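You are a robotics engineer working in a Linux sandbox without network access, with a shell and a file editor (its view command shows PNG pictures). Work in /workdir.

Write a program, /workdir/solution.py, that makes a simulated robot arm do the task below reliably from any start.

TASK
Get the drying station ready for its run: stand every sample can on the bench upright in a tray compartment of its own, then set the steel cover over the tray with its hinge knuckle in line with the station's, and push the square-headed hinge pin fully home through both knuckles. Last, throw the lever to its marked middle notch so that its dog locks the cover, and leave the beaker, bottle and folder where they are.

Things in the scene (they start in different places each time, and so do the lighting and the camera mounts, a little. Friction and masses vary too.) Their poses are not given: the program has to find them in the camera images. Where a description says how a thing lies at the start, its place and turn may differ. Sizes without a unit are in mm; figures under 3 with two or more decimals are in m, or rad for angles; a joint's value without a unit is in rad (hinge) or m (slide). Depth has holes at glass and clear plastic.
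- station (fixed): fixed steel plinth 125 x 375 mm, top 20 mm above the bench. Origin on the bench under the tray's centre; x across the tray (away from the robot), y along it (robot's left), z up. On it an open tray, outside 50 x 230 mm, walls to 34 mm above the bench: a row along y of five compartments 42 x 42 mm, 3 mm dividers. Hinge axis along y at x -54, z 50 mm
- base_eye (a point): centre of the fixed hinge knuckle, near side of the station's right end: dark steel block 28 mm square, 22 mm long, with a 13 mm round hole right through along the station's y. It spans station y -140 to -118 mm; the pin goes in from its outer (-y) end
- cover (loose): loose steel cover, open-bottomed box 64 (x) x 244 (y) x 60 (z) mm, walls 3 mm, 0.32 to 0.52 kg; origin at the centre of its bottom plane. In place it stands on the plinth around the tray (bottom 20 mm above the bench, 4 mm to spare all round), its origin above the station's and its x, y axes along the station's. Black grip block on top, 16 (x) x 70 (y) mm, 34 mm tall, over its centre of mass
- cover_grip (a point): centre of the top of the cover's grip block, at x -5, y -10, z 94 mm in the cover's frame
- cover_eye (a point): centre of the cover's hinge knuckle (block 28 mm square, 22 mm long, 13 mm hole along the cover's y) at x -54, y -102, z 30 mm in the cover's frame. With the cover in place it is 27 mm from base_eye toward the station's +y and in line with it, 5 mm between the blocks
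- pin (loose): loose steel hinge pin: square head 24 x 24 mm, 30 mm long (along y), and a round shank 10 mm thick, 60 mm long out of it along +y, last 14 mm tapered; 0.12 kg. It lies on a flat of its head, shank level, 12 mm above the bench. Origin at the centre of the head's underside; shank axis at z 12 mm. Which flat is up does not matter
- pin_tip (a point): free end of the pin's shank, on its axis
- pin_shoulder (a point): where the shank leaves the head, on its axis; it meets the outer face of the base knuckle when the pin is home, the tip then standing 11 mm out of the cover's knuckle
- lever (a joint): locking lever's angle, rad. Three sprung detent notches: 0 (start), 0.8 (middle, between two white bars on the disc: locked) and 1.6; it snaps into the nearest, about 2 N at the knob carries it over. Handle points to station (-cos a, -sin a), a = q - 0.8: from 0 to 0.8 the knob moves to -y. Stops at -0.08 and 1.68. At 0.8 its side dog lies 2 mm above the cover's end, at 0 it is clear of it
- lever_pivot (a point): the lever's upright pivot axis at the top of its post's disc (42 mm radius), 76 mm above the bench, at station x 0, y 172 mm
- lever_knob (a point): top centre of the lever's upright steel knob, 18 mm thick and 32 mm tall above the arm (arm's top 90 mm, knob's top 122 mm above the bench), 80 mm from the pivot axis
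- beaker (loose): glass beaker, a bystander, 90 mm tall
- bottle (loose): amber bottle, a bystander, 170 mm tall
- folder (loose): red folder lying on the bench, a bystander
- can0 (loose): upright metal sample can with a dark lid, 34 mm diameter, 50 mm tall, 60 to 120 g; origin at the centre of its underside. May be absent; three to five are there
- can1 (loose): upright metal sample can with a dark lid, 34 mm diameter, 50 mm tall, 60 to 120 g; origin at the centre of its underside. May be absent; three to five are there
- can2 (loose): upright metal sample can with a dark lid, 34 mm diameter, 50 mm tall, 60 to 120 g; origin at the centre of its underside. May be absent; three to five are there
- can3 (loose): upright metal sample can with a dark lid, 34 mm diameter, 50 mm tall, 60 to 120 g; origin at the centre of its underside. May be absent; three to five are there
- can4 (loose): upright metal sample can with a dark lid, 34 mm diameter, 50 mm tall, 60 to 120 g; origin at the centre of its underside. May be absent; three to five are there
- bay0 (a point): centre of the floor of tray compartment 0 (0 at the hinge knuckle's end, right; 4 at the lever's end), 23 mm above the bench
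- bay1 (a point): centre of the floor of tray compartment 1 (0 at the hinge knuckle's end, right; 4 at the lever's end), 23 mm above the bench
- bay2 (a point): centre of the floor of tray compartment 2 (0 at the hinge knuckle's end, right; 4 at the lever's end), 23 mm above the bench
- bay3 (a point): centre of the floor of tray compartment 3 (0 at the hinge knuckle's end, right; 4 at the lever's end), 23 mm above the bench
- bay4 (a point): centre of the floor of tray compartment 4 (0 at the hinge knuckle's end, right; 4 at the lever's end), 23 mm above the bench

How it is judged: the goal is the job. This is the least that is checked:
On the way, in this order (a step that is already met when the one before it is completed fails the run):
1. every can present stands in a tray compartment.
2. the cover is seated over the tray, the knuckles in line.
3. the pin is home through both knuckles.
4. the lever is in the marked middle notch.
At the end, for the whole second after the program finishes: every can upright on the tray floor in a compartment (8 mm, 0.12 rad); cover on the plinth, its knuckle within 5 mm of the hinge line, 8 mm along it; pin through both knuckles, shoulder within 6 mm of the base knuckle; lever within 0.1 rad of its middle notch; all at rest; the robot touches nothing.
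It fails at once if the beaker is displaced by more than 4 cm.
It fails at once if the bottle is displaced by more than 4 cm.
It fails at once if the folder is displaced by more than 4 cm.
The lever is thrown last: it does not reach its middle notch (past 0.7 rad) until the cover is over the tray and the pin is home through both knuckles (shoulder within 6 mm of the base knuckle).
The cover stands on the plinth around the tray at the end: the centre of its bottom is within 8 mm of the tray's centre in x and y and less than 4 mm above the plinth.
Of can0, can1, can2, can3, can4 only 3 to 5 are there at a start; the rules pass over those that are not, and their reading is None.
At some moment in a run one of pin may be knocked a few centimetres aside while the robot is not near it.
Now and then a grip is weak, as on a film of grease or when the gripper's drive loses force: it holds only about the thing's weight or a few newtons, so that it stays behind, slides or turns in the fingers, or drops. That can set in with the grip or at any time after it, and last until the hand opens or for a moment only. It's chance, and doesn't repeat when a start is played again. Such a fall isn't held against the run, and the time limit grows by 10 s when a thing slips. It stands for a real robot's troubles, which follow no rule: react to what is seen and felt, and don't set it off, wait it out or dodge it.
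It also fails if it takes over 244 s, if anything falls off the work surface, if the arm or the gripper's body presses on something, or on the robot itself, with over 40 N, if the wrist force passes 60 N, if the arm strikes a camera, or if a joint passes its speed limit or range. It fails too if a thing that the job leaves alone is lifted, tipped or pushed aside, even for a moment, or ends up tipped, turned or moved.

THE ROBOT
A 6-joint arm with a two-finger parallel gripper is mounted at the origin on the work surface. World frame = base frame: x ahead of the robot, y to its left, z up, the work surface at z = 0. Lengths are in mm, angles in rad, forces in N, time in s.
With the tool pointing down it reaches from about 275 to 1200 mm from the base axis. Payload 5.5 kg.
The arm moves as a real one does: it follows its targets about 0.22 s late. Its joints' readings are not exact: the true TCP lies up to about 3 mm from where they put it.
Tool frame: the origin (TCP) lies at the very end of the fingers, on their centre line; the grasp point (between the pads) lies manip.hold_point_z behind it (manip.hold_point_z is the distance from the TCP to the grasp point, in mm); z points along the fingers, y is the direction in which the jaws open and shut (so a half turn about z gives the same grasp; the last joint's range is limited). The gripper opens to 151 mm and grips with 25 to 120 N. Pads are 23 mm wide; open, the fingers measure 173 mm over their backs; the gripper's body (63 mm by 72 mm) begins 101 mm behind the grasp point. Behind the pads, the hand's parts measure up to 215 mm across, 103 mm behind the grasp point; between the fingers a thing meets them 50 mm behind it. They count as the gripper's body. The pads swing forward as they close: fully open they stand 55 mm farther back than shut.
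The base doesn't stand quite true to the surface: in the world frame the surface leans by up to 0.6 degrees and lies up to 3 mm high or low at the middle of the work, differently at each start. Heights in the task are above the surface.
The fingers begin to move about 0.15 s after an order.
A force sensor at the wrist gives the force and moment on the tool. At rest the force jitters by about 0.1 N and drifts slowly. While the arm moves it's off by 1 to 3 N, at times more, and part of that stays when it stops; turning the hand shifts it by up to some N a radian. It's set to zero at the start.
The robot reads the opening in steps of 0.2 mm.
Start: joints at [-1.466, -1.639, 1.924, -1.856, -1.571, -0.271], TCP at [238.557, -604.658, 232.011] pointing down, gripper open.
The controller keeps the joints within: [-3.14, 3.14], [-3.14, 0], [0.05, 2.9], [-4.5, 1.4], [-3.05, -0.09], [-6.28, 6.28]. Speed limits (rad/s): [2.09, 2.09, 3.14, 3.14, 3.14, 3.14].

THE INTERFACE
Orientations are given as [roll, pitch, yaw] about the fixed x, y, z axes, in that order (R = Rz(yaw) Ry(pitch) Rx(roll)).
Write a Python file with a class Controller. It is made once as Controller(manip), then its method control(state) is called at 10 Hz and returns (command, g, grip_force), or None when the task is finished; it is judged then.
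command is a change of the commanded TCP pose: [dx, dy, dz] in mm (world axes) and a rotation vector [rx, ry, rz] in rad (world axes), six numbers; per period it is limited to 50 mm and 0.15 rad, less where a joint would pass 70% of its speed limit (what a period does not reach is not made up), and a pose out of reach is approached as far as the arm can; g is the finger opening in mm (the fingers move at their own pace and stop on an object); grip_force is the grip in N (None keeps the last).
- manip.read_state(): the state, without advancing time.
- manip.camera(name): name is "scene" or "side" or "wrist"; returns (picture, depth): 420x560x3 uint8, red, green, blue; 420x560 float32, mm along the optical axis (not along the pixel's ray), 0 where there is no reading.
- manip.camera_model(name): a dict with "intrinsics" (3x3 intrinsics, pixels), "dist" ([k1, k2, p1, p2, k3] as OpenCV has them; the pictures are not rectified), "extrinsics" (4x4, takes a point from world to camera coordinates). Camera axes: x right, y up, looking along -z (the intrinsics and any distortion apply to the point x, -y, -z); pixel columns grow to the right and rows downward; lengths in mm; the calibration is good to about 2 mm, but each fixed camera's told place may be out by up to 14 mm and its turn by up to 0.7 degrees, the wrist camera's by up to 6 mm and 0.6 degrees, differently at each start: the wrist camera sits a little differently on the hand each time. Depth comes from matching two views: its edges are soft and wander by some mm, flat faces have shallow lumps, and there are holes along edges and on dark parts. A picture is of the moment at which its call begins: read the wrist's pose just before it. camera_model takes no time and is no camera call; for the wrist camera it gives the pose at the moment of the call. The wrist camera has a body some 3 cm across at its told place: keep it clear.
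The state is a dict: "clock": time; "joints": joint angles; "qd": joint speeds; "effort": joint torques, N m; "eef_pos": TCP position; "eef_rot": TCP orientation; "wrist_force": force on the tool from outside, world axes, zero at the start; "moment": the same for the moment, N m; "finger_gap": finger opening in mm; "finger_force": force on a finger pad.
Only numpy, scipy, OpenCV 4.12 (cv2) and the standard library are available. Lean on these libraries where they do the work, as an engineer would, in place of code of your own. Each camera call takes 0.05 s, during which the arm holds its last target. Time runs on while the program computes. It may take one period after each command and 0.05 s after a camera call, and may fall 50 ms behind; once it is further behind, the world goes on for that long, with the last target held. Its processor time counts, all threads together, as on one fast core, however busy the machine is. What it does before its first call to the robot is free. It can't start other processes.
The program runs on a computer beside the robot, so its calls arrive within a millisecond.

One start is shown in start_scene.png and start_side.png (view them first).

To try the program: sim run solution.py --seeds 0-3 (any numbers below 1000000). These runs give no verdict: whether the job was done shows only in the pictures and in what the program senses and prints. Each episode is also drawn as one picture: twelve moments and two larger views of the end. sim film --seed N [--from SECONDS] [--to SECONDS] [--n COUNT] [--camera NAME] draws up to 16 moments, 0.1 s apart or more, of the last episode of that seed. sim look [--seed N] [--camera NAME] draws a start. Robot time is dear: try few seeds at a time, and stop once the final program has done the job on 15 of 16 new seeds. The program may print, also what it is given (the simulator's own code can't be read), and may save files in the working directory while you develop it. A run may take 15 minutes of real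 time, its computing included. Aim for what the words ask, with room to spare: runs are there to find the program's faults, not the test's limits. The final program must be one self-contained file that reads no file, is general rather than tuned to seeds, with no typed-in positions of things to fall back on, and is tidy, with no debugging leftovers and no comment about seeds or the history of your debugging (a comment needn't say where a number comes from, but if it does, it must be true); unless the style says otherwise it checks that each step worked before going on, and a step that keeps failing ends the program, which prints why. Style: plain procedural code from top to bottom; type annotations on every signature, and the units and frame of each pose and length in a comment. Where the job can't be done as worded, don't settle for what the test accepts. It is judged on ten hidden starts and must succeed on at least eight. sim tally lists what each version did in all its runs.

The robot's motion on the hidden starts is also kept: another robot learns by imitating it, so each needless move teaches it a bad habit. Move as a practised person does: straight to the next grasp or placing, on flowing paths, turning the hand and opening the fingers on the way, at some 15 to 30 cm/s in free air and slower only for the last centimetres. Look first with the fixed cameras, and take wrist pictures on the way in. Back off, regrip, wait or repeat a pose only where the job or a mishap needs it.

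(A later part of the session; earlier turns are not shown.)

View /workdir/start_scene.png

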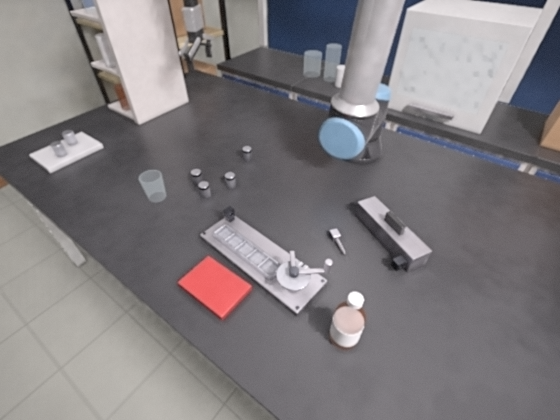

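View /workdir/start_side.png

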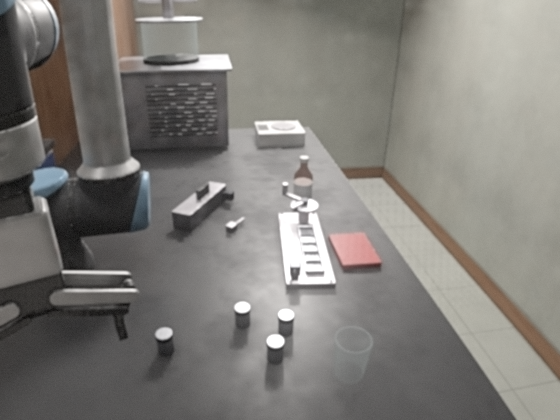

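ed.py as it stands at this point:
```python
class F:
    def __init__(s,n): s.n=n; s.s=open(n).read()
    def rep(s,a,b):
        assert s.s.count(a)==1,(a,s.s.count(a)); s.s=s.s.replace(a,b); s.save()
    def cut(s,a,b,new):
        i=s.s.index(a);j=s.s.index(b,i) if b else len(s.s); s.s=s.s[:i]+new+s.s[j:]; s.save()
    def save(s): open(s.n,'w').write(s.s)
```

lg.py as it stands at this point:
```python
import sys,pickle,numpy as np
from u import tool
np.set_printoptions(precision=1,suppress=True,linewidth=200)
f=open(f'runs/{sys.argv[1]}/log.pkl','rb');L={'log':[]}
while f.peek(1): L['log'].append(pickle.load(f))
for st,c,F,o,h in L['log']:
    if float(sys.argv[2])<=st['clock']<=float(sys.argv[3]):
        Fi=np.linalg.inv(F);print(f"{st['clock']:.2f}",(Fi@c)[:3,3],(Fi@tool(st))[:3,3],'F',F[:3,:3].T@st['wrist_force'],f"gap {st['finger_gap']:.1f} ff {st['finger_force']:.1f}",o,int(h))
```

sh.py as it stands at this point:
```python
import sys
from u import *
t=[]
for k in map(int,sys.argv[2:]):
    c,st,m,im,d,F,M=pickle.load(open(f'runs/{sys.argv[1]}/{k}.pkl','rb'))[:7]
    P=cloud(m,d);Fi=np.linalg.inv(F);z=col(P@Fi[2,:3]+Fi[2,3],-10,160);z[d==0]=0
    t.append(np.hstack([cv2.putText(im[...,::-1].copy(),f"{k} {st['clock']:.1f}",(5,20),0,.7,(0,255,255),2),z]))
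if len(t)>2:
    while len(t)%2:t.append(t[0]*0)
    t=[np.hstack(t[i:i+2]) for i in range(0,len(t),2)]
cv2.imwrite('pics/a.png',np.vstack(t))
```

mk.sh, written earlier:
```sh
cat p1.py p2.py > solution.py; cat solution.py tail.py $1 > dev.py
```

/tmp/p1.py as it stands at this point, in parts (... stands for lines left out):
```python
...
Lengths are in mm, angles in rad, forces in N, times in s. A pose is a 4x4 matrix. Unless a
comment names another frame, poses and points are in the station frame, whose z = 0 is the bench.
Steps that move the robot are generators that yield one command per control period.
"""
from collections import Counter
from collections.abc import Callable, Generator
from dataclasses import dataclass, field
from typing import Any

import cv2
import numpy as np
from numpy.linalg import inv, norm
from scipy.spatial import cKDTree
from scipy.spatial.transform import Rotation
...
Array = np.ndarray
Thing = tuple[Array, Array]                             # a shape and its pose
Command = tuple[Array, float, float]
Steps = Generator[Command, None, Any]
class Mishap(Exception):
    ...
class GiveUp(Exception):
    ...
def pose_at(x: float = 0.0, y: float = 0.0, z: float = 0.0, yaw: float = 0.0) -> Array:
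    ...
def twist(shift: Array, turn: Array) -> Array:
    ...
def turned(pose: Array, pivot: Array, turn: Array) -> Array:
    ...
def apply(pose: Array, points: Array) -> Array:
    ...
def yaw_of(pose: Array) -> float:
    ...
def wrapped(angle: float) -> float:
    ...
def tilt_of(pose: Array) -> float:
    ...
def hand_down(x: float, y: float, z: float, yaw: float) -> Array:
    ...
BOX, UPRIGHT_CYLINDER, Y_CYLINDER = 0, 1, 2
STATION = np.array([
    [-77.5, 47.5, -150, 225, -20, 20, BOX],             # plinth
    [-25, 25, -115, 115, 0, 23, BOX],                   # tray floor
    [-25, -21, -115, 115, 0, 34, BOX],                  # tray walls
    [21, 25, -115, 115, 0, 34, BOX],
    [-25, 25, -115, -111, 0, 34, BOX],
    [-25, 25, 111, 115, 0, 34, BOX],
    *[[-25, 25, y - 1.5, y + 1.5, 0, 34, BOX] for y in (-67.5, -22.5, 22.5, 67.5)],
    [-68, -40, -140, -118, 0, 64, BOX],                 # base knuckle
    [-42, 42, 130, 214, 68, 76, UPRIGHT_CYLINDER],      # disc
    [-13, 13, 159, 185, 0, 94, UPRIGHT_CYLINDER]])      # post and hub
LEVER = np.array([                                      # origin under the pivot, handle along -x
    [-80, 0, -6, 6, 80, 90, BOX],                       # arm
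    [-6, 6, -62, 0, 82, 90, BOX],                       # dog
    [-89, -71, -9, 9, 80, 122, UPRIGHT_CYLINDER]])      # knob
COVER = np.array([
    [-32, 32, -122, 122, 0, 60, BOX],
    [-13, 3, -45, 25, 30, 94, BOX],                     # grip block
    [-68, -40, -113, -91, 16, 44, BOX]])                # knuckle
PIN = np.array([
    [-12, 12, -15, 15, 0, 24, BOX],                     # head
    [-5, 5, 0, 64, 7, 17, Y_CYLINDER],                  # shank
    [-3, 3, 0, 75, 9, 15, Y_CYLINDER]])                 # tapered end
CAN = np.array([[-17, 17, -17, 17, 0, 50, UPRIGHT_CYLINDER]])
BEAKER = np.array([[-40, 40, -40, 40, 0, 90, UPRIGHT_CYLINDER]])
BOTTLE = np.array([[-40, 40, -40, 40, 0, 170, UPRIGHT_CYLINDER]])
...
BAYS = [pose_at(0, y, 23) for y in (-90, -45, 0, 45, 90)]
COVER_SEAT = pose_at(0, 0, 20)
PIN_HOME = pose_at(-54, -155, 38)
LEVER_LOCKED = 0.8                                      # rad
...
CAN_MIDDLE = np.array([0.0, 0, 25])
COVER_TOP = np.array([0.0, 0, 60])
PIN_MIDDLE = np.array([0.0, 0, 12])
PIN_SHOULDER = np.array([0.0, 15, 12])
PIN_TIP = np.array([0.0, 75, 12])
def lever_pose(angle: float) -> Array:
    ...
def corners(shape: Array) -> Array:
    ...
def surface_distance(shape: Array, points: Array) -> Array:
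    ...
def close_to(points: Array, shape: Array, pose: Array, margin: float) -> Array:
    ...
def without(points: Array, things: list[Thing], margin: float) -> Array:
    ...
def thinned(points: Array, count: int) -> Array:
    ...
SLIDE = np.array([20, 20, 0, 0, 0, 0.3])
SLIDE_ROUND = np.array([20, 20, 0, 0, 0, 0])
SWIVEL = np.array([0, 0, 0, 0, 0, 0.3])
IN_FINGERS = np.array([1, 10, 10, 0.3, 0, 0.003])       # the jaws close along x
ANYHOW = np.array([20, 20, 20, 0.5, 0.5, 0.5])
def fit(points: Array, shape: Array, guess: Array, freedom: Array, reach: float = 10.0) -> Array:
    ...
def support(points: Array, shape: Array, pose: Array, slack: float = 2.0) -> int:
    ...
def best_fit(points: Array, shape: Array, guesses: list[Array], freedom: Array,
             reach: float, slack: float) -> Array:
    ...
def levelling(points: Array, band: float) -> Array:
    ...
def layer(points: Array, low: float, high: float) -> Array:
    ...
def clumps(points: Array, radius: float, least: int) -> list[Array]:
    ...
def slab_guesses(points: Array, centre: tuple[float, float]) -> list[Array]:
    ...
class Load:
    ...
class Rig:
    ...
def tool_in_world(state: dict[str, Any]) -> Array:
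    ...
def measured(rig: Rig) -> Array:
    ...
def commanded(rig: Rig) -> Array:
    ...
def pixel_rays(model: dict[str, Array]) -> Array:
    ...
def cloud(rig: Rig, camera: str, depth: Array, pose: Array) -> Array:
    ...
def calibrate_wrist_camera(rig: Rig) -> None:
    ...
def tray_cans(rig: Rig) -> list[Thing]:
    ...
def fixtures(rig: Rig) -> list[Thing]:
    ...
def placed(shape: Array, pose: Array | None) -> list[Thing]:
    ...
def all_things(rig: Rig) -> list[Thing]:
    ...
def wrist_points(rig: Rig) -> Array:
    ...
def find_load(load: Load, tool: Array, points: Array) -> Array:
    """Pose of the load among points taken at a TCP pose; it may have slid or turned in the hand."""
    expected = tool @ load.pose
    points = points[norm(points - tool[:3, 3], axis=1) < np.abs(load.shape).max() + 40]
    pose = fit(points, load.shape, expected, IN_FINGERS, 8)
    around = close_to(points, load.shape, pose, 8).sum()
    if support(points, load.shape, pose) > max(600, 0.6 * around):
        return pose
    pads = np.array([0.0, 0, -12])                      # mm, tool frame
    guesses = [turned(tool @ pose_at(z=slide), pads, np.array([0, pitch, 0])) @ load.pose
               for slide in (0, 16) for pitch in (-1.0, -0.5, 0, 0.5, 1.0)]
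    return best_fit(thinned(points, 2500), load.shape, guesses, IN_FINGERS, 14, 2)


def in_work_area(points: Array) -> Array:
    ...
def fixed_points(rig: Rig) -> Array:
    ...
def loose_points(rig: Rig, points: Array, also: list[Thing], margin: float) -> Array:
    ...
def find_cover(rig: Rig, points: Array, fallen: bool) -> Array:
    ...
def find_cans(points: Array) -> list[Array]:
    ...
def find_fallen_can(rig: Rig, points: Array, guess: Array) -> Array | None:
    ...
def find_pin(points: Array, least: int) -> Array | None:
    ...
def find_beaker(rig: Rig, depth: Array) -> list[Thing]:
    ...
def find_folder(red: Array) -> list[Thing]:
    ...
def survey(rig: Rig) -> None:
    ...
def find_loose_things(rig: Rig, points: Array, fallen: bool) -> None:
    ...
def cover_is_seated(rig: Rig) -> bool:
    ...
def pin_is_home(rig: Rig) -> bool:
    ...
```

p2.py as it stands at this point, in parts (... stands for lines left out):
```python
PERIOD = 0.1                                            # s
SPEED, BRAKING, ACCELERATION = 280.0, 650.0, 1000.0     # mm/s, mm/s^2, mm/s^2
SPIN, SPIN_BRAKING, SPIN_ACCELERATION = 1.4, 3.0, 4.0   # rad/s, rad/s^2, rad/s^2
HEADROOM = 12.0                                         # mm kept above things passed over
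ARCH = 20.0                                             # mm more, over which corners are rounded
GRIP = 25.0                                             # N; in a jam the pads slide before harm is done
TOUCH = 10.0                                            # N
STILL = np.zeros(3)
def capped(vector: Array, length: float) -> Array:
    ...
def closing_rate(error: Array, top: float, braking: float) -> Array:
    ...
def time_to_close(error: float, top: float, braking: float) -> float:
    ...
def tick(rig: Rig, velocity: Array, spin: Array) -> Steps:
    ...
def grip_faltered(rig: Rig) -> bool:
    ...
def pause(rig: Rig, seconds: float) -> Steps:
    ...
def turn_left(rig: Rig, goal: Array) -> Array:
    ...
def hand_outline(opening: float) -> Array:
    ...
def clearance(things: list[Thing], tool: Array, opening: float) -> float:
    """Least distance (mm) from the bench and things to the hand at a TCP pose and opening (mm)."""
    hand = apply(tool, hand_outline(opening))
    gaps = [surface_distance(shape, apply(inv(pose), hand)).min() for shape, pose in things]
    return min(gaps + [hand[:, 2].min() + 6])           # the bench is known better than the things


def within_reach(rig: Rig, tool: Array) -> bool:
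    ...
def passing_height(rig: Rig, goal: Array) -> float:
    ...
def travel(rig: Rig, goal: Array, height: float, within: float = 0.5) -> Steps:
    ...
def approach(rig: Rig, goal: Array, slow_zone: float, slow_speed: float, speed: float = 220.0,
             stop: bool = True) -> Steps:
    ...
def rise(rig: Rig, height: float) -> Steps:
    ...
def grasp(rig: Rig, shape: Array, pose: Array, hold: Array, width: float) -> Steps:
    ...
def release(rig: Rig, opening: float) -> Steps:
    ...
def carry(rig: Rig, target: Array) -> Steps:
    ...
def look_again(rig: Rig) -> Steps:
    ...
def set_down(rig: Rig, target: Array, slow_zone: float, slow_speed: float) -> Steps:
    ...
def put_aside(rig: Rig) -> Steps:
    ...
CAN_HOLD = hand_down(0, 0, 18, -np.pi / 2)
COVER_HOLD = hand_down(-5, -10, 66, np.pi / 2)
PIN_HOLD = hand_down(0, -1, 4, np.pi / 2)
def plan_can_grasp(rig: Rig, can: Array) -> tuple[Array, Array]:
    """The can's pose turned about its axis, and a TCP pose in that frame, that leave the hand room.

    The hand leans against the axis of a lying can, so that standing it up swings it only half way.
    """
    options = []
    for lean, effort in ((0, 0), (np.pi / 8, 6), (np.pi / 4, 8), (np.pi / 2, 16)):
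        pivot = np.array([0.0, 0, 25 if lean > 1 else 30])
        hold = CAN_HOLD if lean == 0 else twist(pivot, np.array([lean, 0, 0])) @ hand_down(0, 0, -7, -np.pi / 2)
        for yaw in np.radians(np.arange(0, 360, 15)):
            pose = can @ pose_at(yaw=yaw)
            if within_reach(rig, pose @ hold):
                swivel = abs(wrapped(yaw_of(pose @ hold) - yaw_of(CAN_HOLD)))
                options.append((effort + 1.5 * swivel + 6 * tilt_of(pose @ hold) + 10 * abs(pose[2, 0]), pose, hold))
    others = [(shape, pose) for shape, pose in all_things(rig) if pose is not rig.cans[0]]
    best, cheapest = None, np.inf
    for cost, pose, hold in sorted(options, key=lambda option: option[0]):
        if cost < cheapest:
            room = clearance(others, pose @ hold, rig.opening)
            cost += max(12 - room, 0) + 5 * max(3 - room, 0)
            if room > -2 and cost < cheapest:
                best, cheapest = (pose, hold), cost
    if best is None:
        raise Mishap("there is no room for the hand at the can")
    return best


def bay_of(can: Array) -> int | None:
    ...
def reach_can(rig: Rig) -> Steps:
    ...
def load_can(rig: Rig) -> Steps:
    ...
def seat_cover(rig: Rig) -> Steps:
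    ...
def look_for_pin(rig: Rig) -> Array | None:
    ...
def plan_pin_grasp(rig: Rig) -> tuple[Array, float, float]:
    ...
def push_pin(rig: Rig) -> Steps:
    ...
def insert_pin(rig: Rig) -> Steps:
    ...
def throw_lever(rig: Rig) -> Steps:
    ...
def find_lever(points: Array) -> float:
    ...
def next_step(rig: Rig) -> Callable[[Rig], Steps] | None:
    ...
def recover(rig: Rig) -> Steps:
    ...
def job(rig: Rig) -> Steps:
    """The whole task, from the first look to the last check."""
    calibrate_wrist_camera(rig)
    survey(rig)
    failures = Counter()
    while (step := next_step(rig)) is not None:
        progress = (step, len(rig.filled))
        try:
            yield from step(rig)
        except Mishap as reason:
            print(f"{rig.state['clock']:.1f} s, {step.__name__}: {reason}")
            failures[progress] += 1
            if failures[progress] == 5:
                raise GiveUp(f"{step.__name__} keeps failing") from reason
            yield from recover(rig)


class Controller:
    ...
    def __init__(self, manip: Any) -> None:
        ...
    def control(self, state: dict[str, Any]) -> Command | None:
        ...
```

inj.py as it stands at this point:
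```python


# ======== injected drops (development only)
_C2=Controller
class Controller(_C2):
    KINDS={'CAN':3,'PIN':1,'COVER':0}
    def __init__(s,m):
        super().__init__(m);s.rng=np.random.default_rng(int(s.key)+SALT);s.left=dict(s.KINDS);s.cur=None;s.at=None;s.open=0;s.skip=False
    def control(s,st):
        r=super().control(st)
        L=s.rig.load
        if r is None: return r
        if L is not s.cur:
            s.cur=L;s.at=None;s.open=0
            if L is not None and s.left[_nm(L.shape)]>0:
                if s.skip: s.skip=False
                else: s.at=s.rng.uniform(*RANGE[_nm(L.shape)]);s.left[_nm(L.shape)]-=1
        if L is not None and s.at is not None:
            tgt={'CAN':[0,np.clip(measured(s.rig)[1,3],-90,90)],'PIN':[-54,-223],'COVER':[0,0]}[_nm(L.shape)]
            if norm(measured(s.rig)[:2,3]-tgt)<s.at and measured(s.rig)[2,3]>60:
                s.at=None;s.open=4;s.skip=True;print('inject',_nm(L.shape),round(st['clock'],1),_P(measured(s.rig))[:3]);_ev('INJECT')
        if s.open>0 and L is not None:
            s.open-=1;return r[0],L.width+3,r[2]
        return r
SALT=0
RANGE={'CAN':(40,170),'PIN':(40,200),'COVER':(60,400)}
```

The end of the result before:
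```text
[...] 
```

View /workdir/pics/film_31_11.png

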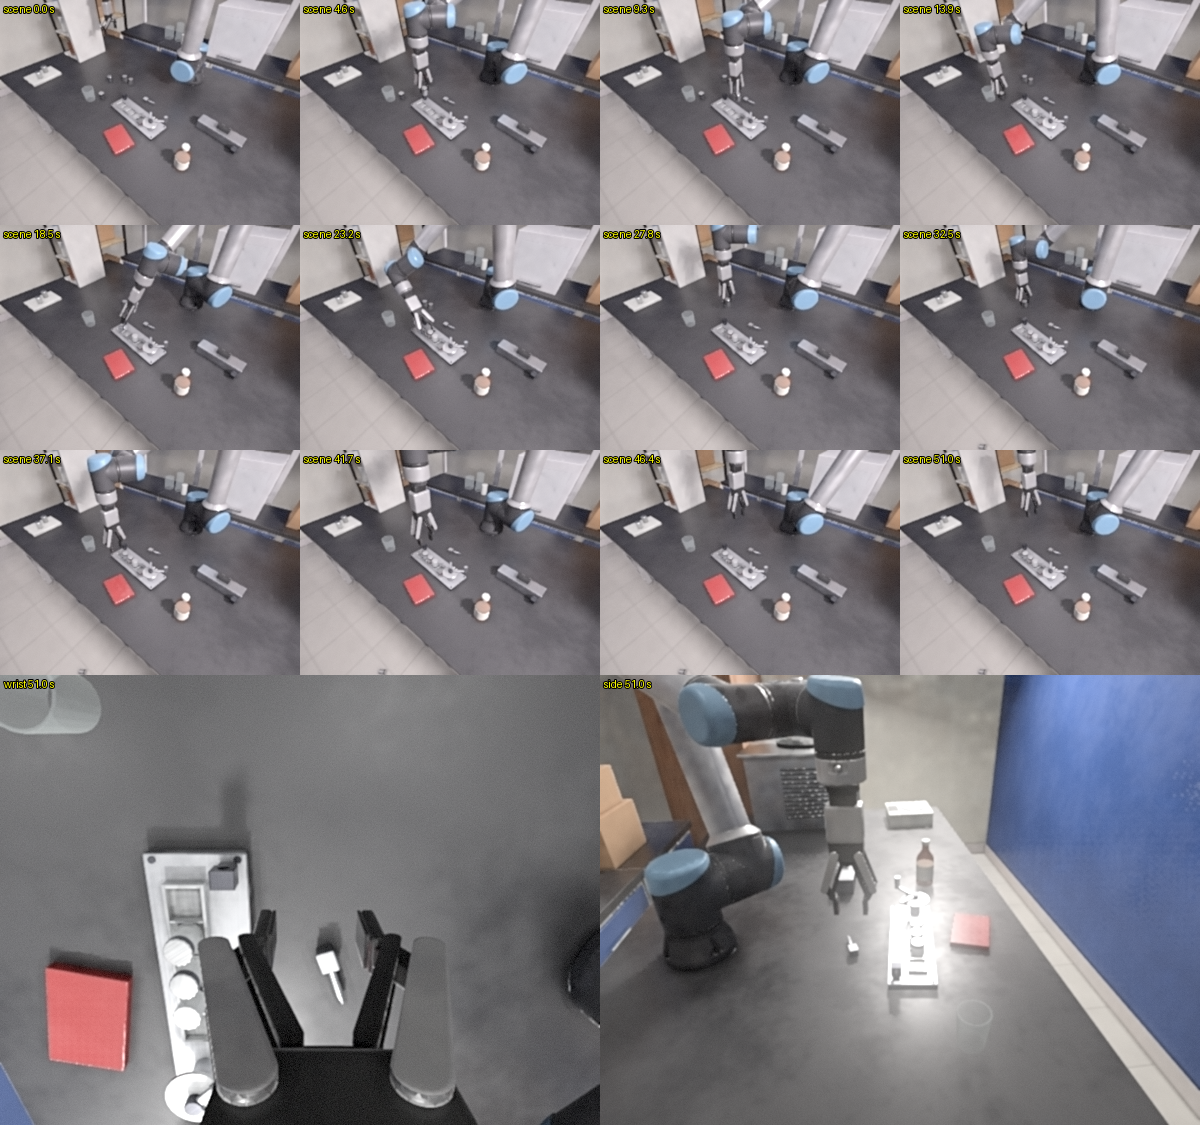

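```bash
cd /workdir; python3 - <<'E'
from ed import F
p=F('p1.py');q=F('p2.py')
p.rep('''    return best_fit(thinned(points, 2500), load.shape, guesses, IN_FINGERS, 14, 2)
''','''    pose = best_fit(thinned(points, 2500), load.shape, guesses, IN_FINGERS, 14, 2)
    return pose if confirmed(points, load.shape, pose, 300) else expected
''')
p.rep("0.6 * around","0.7 * around")
q.rep("    return min(gaps + [hand[:, 2].min() + 6])           # the bench is known better than the things","    return min(gaps) if hand[:, 2].min() > 1.5 else -np.inf")
q.rep("Least distance (mm) from the bench and things to the hand at a TCP pose and opening (mm).","Least distance (mm) from things to the hand at a TCP pose and opening (mm), if off the bench.")
q.cut("    options = []\n    for lean","    if best is None",'''    holds = [(0, CAN_HOLD)]                             # with the effort that each means
    for lean, pivot, effort in ((np.pi / 8, 30, 6), (np.pi / 4, 30, 8), (np.pi / 2, 25, 30)):
        leaning = twist(np.array([0, 0, pivot]), np.array([lean, 0, 0]))
        holds += [(effort + 7 - depth, leaning @ hand_down(0, 0, -depth, -np.pi / 2)) for depth in (7, 4)]
    options = []
    for (effort, hold), yaw in product(holds, np.radians(np.arange(0, 360, 15))):
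        pose = can @ pose_at(yaw=yaw)
        if within_reach(rig, pose @ hold):
            swivel = abs(wrapped(yaw_of(pose @ hold) - yaw_of(CAN_HOLD)))
            options.append((effort + 1.5 * swivel + 6 * tilt_of(pose @ hold) + 10 * abs(pose[2, 0]), pose, hold))
    others = [(shape, pose) for shape, pose in all_things(rig) if pose is not rig.cans[0]]
    best, cheapest = None, np.inf
    for cost, pose, hold in sorted(options, key=lambda option: option[0]):
        if cost < cheapest:
            room = min(clearance(others, pose @ hold, opening) for opening in (34, 43, rig.opening))
            cost += max(12 - room, 0) + 5 * max(2 - room, 0)
            if room > -1 and cost < cheapest:
                best, cheapest = (pose, hold), cost
''')
p.rep("from typing","from itertools import product\nfrom typing")
q.rep("failures[progress] == 5","failures[progress] == 6")
t=F('tail.py')
t.rep("        if r is None:\n","        if r is not None and s.rig.load is not None and st['finger_force']<15: r=(r[0],r[1],100.)\n        if r is None:\n")
i=F('inj.py')
i.rep("{'CAN':3,'PIN':1,'COVER':0}","{'CAN':0,'PIN':2,'COVER':1}")
i.rep("if s.skip: s.skip=False\n                else: s.at","s.at")
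E
sh mk.sh inj.py; rm -rf runs/*; time sim run dev.py --seeds 12-15
```

```text
seed 12: ran (52.6 s)
  peaks (forces smoothed over 0.04 s; joint_speed as a share of its limit): {'wrist_N': 7.01, 'joint_speed': 0.4}
  printed:
    key 1115512
    23.4 s, load_can: it slipped out of the fingers
    inject COVER 42.0 [-46.   36.3 206.6]
    42.7 s, seat_cover: it slipped out of the fingers
    46.3 s, seat_cover: the fingers closed to 0 mm, not 16 mm
    49.9 s, seat_cover: the fingers closed to 0 mm, not 16 mm
    stopped: the cover has fallen over and cannot be gripped by its block
    t 51.2 filled [4, 3, 2, 1, 0] cover [-48.9  11.   49.1  -9.6  20.   -2. ] pin [-126.4   73.3    0.     0.     0.   -29.2] lever 0.0 weak [23.1, 42.2]
seed 13: ran (40.15 s, 0.05 s of it while the program computed)
  peaks (forces smoothed over 0.04 s; joint_speed as a share of its limit): {'wrist_N': 6.35, 'joint_speed': 0.57}
  printed:
    key 1138665
    inject COVER 25.2 [-55.3  66.3 218.7]
    26.0 s, seat_cover: it slipped out of the fingers
    30.1 s, seat_cover: the fingers closed to 0 mm, not 16 mm
    33.8 s, seat_cover: the fingers closed to 0 mm, not 16 mm
    37.5 s, seat_cover: the fingers closed to 0 mm, not 16 mm
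    stopped: the cover has fallen over and cannot be gripped by its block
    t 38.8 filled [2, 1, 0] cover [-218.4   49.8   19.8   -0.1   39.9  -18.8] pin [-168.3   12.5    0.     0.     0.   -23.6] lever 0.0 weak [10.6, 16.8, 25.4]
seed 14: ran (40.45 s)
  peaks (forces smoothed over 0.04 s; joint_speed as a share of its limit): {'wrist_N': 7.19, 'joint_speed': 0.27}
  printed:
    key 1126581
    8.2 s, load_can: the can is not where it was
    24.4 s, load_can: a can is out of sight
    26.6 s, load_can: the can is not where it was
    29.8 s, load_can: a can is out of sight
    32.8 s, load_can: the can is not where it was
    36.1 s, load_can: a can is out of sight
    39.1 s, load_can: the can is not where it was
    stopped: load_can keeps failing
    t 39.1 filled [3, 1, 0] cover [-288.1  367.5    0.     0.     0.   146.6] pin [-144.  -128.2    0.     0.     0.     8.3] lever 0.0 weak []
seed 15: ran (34.1 s)
  peaks (forces smoothed over 0.04 s; joint_speed as a share of its limit): {'wrist_N': 6.9, 'joint_speed': 0.39}
  printed:
    key 1108568
    inject COVER 31.1 [-31.5  66.4 219.9]
    31.8 s, seat_cover: it slipped out of the fingers
    stopped: the cover has fallen over and cannot be gripped by its block
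    t 32.7 filled [3, 2, 1, 0] cover None pin [-124.3   42.5    0.     0.     0.    13.2] lever 0.0 weak [31.2]
seed 12 drawn, picture: /workdir/pics/film_35_12.png
seed 13 drawn, picture: /workdir/pics/film_35_13.png
seed 14 drawn, picture: /workdir/pics/film_35_14.png
seed 15 drawn, picture: /workdir/pics/film_35_15.png
4 run

real	3m16.371s
user	0m0.054s
sys	0m0.032s
```

```bash
cd /workdir; awk '$1<8.3' runs/1126581/ev.txt | tail -n 32| cut -c1-200; grep loose runs/1126581/ev.txt | head -2 | cut -c1-250; python3 lg.py 1115512 22.8 23.6;python3 lg.py 1138665 10.3 11.4; python3 lg.py 1138665 16.5 17.6; python3 sh.py 1126581 1 11 12 13; python3 - <<'E'
import cv2,numpy as np
cv2.imwrite('/workdir/pics/b.png',np.vstack([cv2.imread(f'/workdir/pics/film_35_{k}.png')[675:] for k in (12,13,15)]))
E
```

View /workdir/pics/a.png

View /workdir/pics/b.png

```text
  2.35 approach 0.7s 0.0 tcp [-327.9 -431.9   19.8  180.     0.   -90. ] dF [-1.9 -0.8  0.1] gap 52.0 0.0 cover  pin 
  2.75 grasp 1.2s None tcp [-327.7 -432.2   18.3 -180.    -0.   -90. ] dF [-1.8  1.5  6.4] gap 32.8 25.6 cover  pin 
  3.15    sup confirmed CAN 1174 [-327.7 -431.9   29.7    0.9   -0.    -0. ]
  3.15    conf True 1224
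  3.15    sup wrist_points STATION 0 [0. 0. 0. 0. 0. 0.]
  3.15 shot 7 carry tcp [-327.8 -432.1   48.6 -180.     0.   -90. ] frame [674.4  90.7   1.7   0.1  -0.3   6.7] load [  -0.1    0.1   18.8 -180.    -0.8  -90. ]
  5.00    sup confirmed CAN 1161 [-93.1 -92.2  84.6   0.1  -0.2   0. ]
  5.00    conf True 1192
  5.00    sup wrist_points STATION 4267 [ 5.5 -3.7  0.   0.   0.  -1.2]
  5.00 shot 8 carry tcp [ -96.9  -90.5  103.6 -179.8   -0.8  -88.8] frame [680.3  87.6  -1.    0.1  -0.    5.5] load [  -0.1    0.    19.  -180.    -0.9  -90. ]
  5.45    sup confirmed CAN 1198 [-33.3  -0.3  73.3   0.   -0.1   0.2]
  5.45    conf True 1234
  5.45    sup wrist_points STATION 5341 [-1.5  0.6  0.   0.   0.   0.1]
  5.45 shot 9 carry tcp [ -31.8   -0.7   92.  -179.9   -0.9  -90. ] frame [678.7  88.1  -1.7   0.1  -0.    5.6] load [  -0.     0.1   18.7 -180.    -0.9  -90. ]
  6.30 approach 0.6s 0.0 tcp [ -0.3  45.1  43.8 180.   -0.9 -90. ] dF [ 0.   0.2 -0.9] gap 32.8 25.2 cover  pin 
  6.60 release 0.3s None tcp [ -0.   45.1  42.3 180.   -0.9 -90. ] dF [ 0.3 -0.1  1.3] gap 48.0 0.0 cover  pin 
  6.60    sup wrist_points STATION 6212 [-0.5  0.4  0.   0.   0.   0.2]
  6.60 shot 10 load_can tcp [   0.6   44.7   42.6 -180.    -0.9  -90.2] frame [678.1  88.5  -1.9   0.   -0.    5.8] load 
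  6.60    sup load_can CAN 1673 [ 0.3 44.2 22.8  0.6  0.5 -0.2]
  6.60 load_can 6.6s None tcp [   0.6   44.7   42.6 -180.    -0.9  -90.2] dF [-0.8  1.5  6.4] gap 48.0 0.0 cover  pin 
  8.25 shot 11 reach_can tcp [   4.7  203.1  108.1 -180.     0.   -90.1] frame [677.   88.9  -2.6   0.    0.    5.9] load 
  8.25    sup <lambda> CAN 7 [ -3.5 146.   24.   -3.1  -2.6   0.6]
  8.25    sup <lambda> CAN 48 [  1.  150.5  29.1   3.5   2.4   0. ]
  8.25    sup <lambda> CAN 41 [-14.9 146.8  29.3  42.6   4.3  93.6]
  8.25    sup <lambda> CAN 62 [ -0.2 149.3  24.7  -0.8   0.7 178. ]
  8.25    sup <lambda> CAN 55 [ 16.9 149.3  28.3  40.8   0.8 -89.3]
  8.25    sup <lambda> CAN 18 [-25.4 171.1  64.6 103.4  -1.7  36.8]
  8.25    sup <lambda> CAN -15 [-23.9 159.   57.8  92.5   1.1  55.9]
  8.25    sup <lambda> CAN 35 [-22.5 151.3  50.7  93.   -1.1  85. ]
  8.25    sup <lambda> CAN -24 [-15.5 128.4  56.9  89.2   1.1 129.2]
  8.25    sup find_fallen_can CAN 62 [ -0.2 149.3  24.7  -0.8   0.7 178. ]
  8.25 fallen None
  0.00 loose 3 filled [] cans [array([-329.1, -431.1,    0. ]), array([-263.8, -362.9,    0. ]), array([-133. , -179.8,    0. ]), array([  3.5, 145.6,   4.7])] cover [-288.   367.3    0.     0.     0.   146.2] pin [-150.9  -79.7    0.     0.     0.  
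  9.20 loose 12 filled [3] cans [array([-262.8, -363. ,    0. ]), array([-133. , -179.7,    0. ])] cover [-288.1  367.3    0.     0.     0.   146.8] pin [-151.7  -81.4    0.     0.     0.     7. ]
22.85 [ -44.2 -304.5   18. ] [ -44.  -304.7   18.3] F [-0.7  0.3  4.5] gap 32.8 ff 25.7 0.0 0
22.95 [ -44.2 -304.5   28. ] [ -44.2 -304.6   18.5] F [-0.1  0.2 -1.5] gap 32.8 ff 25.3 0.0 1
23.05 [ -44.2 -304.5   48. ] [ -44.5 -304.4   22.1] F [-0.1  0.1 -1.5] gap 33.8 ff 2.3 0.0 1
23.15 [ -44.2 -304.5   74.9] [ -44.5 -304.4   32.7] F [-0.8  0.3 -1.4] gap 33.8 ff 1.6 0.0 1
23.25 [ -44.2 -304.5   95.3] [ -44.1 -304.6   50.4] F [-0.   1.3  0.1] gap 32.8 ff 0.0 0.0 1
23.35 [ -44.2 -304.5  109.1] [ -43.7 -304.9   70.8] F [0.3 0.  1.4] gap 7.9 ff 0.0 0.0 1
23.45 [ -44.2 -304.5  113. ] [ -43.6 -305.    88.9] F [-0.4  1.   1.3] gap 0.0 ff 0.0 50.832 0
23.55 [ -44.2 -304.5  113. ] [ -43.6 -305.   101.4] F [0.2 0.5 0.9] gap 6.3 ff 0.0 50.832 0
10.40 [-119.  -171.5  121.7] [-124.9 -179.    95.3] F [-0.4 -0.8  0.1] gap 32.8 ff 25.2 0.0 1
10.50 [-106.4 -158.   129.4] [-122.5 -176.   107.5] F [-0.8 -0.7  0.7] gap 32.8 ff 25.2 0.0 1
10.60 [ -89.3 -139.8  129.5] [-115.6 -168.6  117.8] F [-0.8 -1.2  0.2] gap 33.6 ff 6.4 0.0 1
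10.70 [ -70.1 -119.3  125.7] [-103.9 -156.5  124.1] F [-0.5  0.1  0.8] gap 28.8 ff 105.4 0.0 1
10.85 [-51.2 -99.3 130.2] [ -82.8 -134.5  126.6] F [ 0.3  0.3 -1.2] gap 28.8 ff 105.3 0.0 1
10.95 [-32.3 -78.7 126.1] [ -68.5 -119.   127.7] F [-0.6 -0.3  0.1] gap 28.8 ff 105.3 0.0 1
11.05 [-17.6 -62.7 121.9] [ -51.9 -101.5  127.8] F [-0.3  1.2 -0.5] gap 28.8 ff 105.4 0.0 1
11.15 [ -7.3 -51.5 117.7] [-35.8 -84.  125.6] F [ 1.1  0.6 -1.1] gap 28.8 ff 105.4 0.0 1
11.30 [ -1.2 -45.1 113.7] [-16.4 -64.  121.4] F [1.1 1.5 0.2] gap 28.8 ff 105.4 0.0 1
11.40 [ -0.4 -43.9 110.2] [ -9.  -55.  118.1] F [ 1.1  0.7 -0.4] gap 28.8 ff 105.5 0.0 1
16.55 [  -6.8 -107.8  115.3] [ -23.5 -151.8  124. ] F [ 0.1  0.5 -0.1] gap 32.8 ff 25.2 0.0 1
16.70 [ -2.1 -96.1 110.6] [ -12.4 -124.5  119. ] F [ 1.   0.8 -0.4] gap 32.8 ff 25.2 0.0 1
16.80 [  0.1 -90.1 105.4] [  -7.4 -111.1  115.2] F [ 1.3  1.2 -0.7] gap 33.6 ff 9.3 0.0 1
16.90 [  -7.4 -111.1  115.2] [  -4.1 -101.7  111.3] F [ 1.7  2.6 -1.4] gap 29.2 ff 104.8 0.0 1
17.00 [  -7.4 -111.1  115.2] [  -4.6 -102.6  111.3] F [ 0.4  0.8 -0.9] gap 29.2 ff 104.8 0.0 1
17.10 [  -7.4 -111.1  115.2] [  -5.8 -106.7  113.2] F [-0.1  0.1 -0.7] gap 29.2 ff 104.8 0.0 1
17.20 [  -7.4 -111.1  115.2] [  -6.6 -109.1  114.3] F [-0.1  0.2 -0.4] gap 29.2 ff 104.8 0.0 1
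17.50 [  -3.7 -102.   113.4] [  -6.5 -110.8  115.3] F [-0.1 -0.8 -0.7] gap 29.2 ff 104.8 0.0 1
17.60 [ -0.8 -92.7 110.5] [  -5.5 -107.6  114.6] F [ 0.1 -0.3 -0.8] gap 29.2 ff 104.9 0.0 1
```

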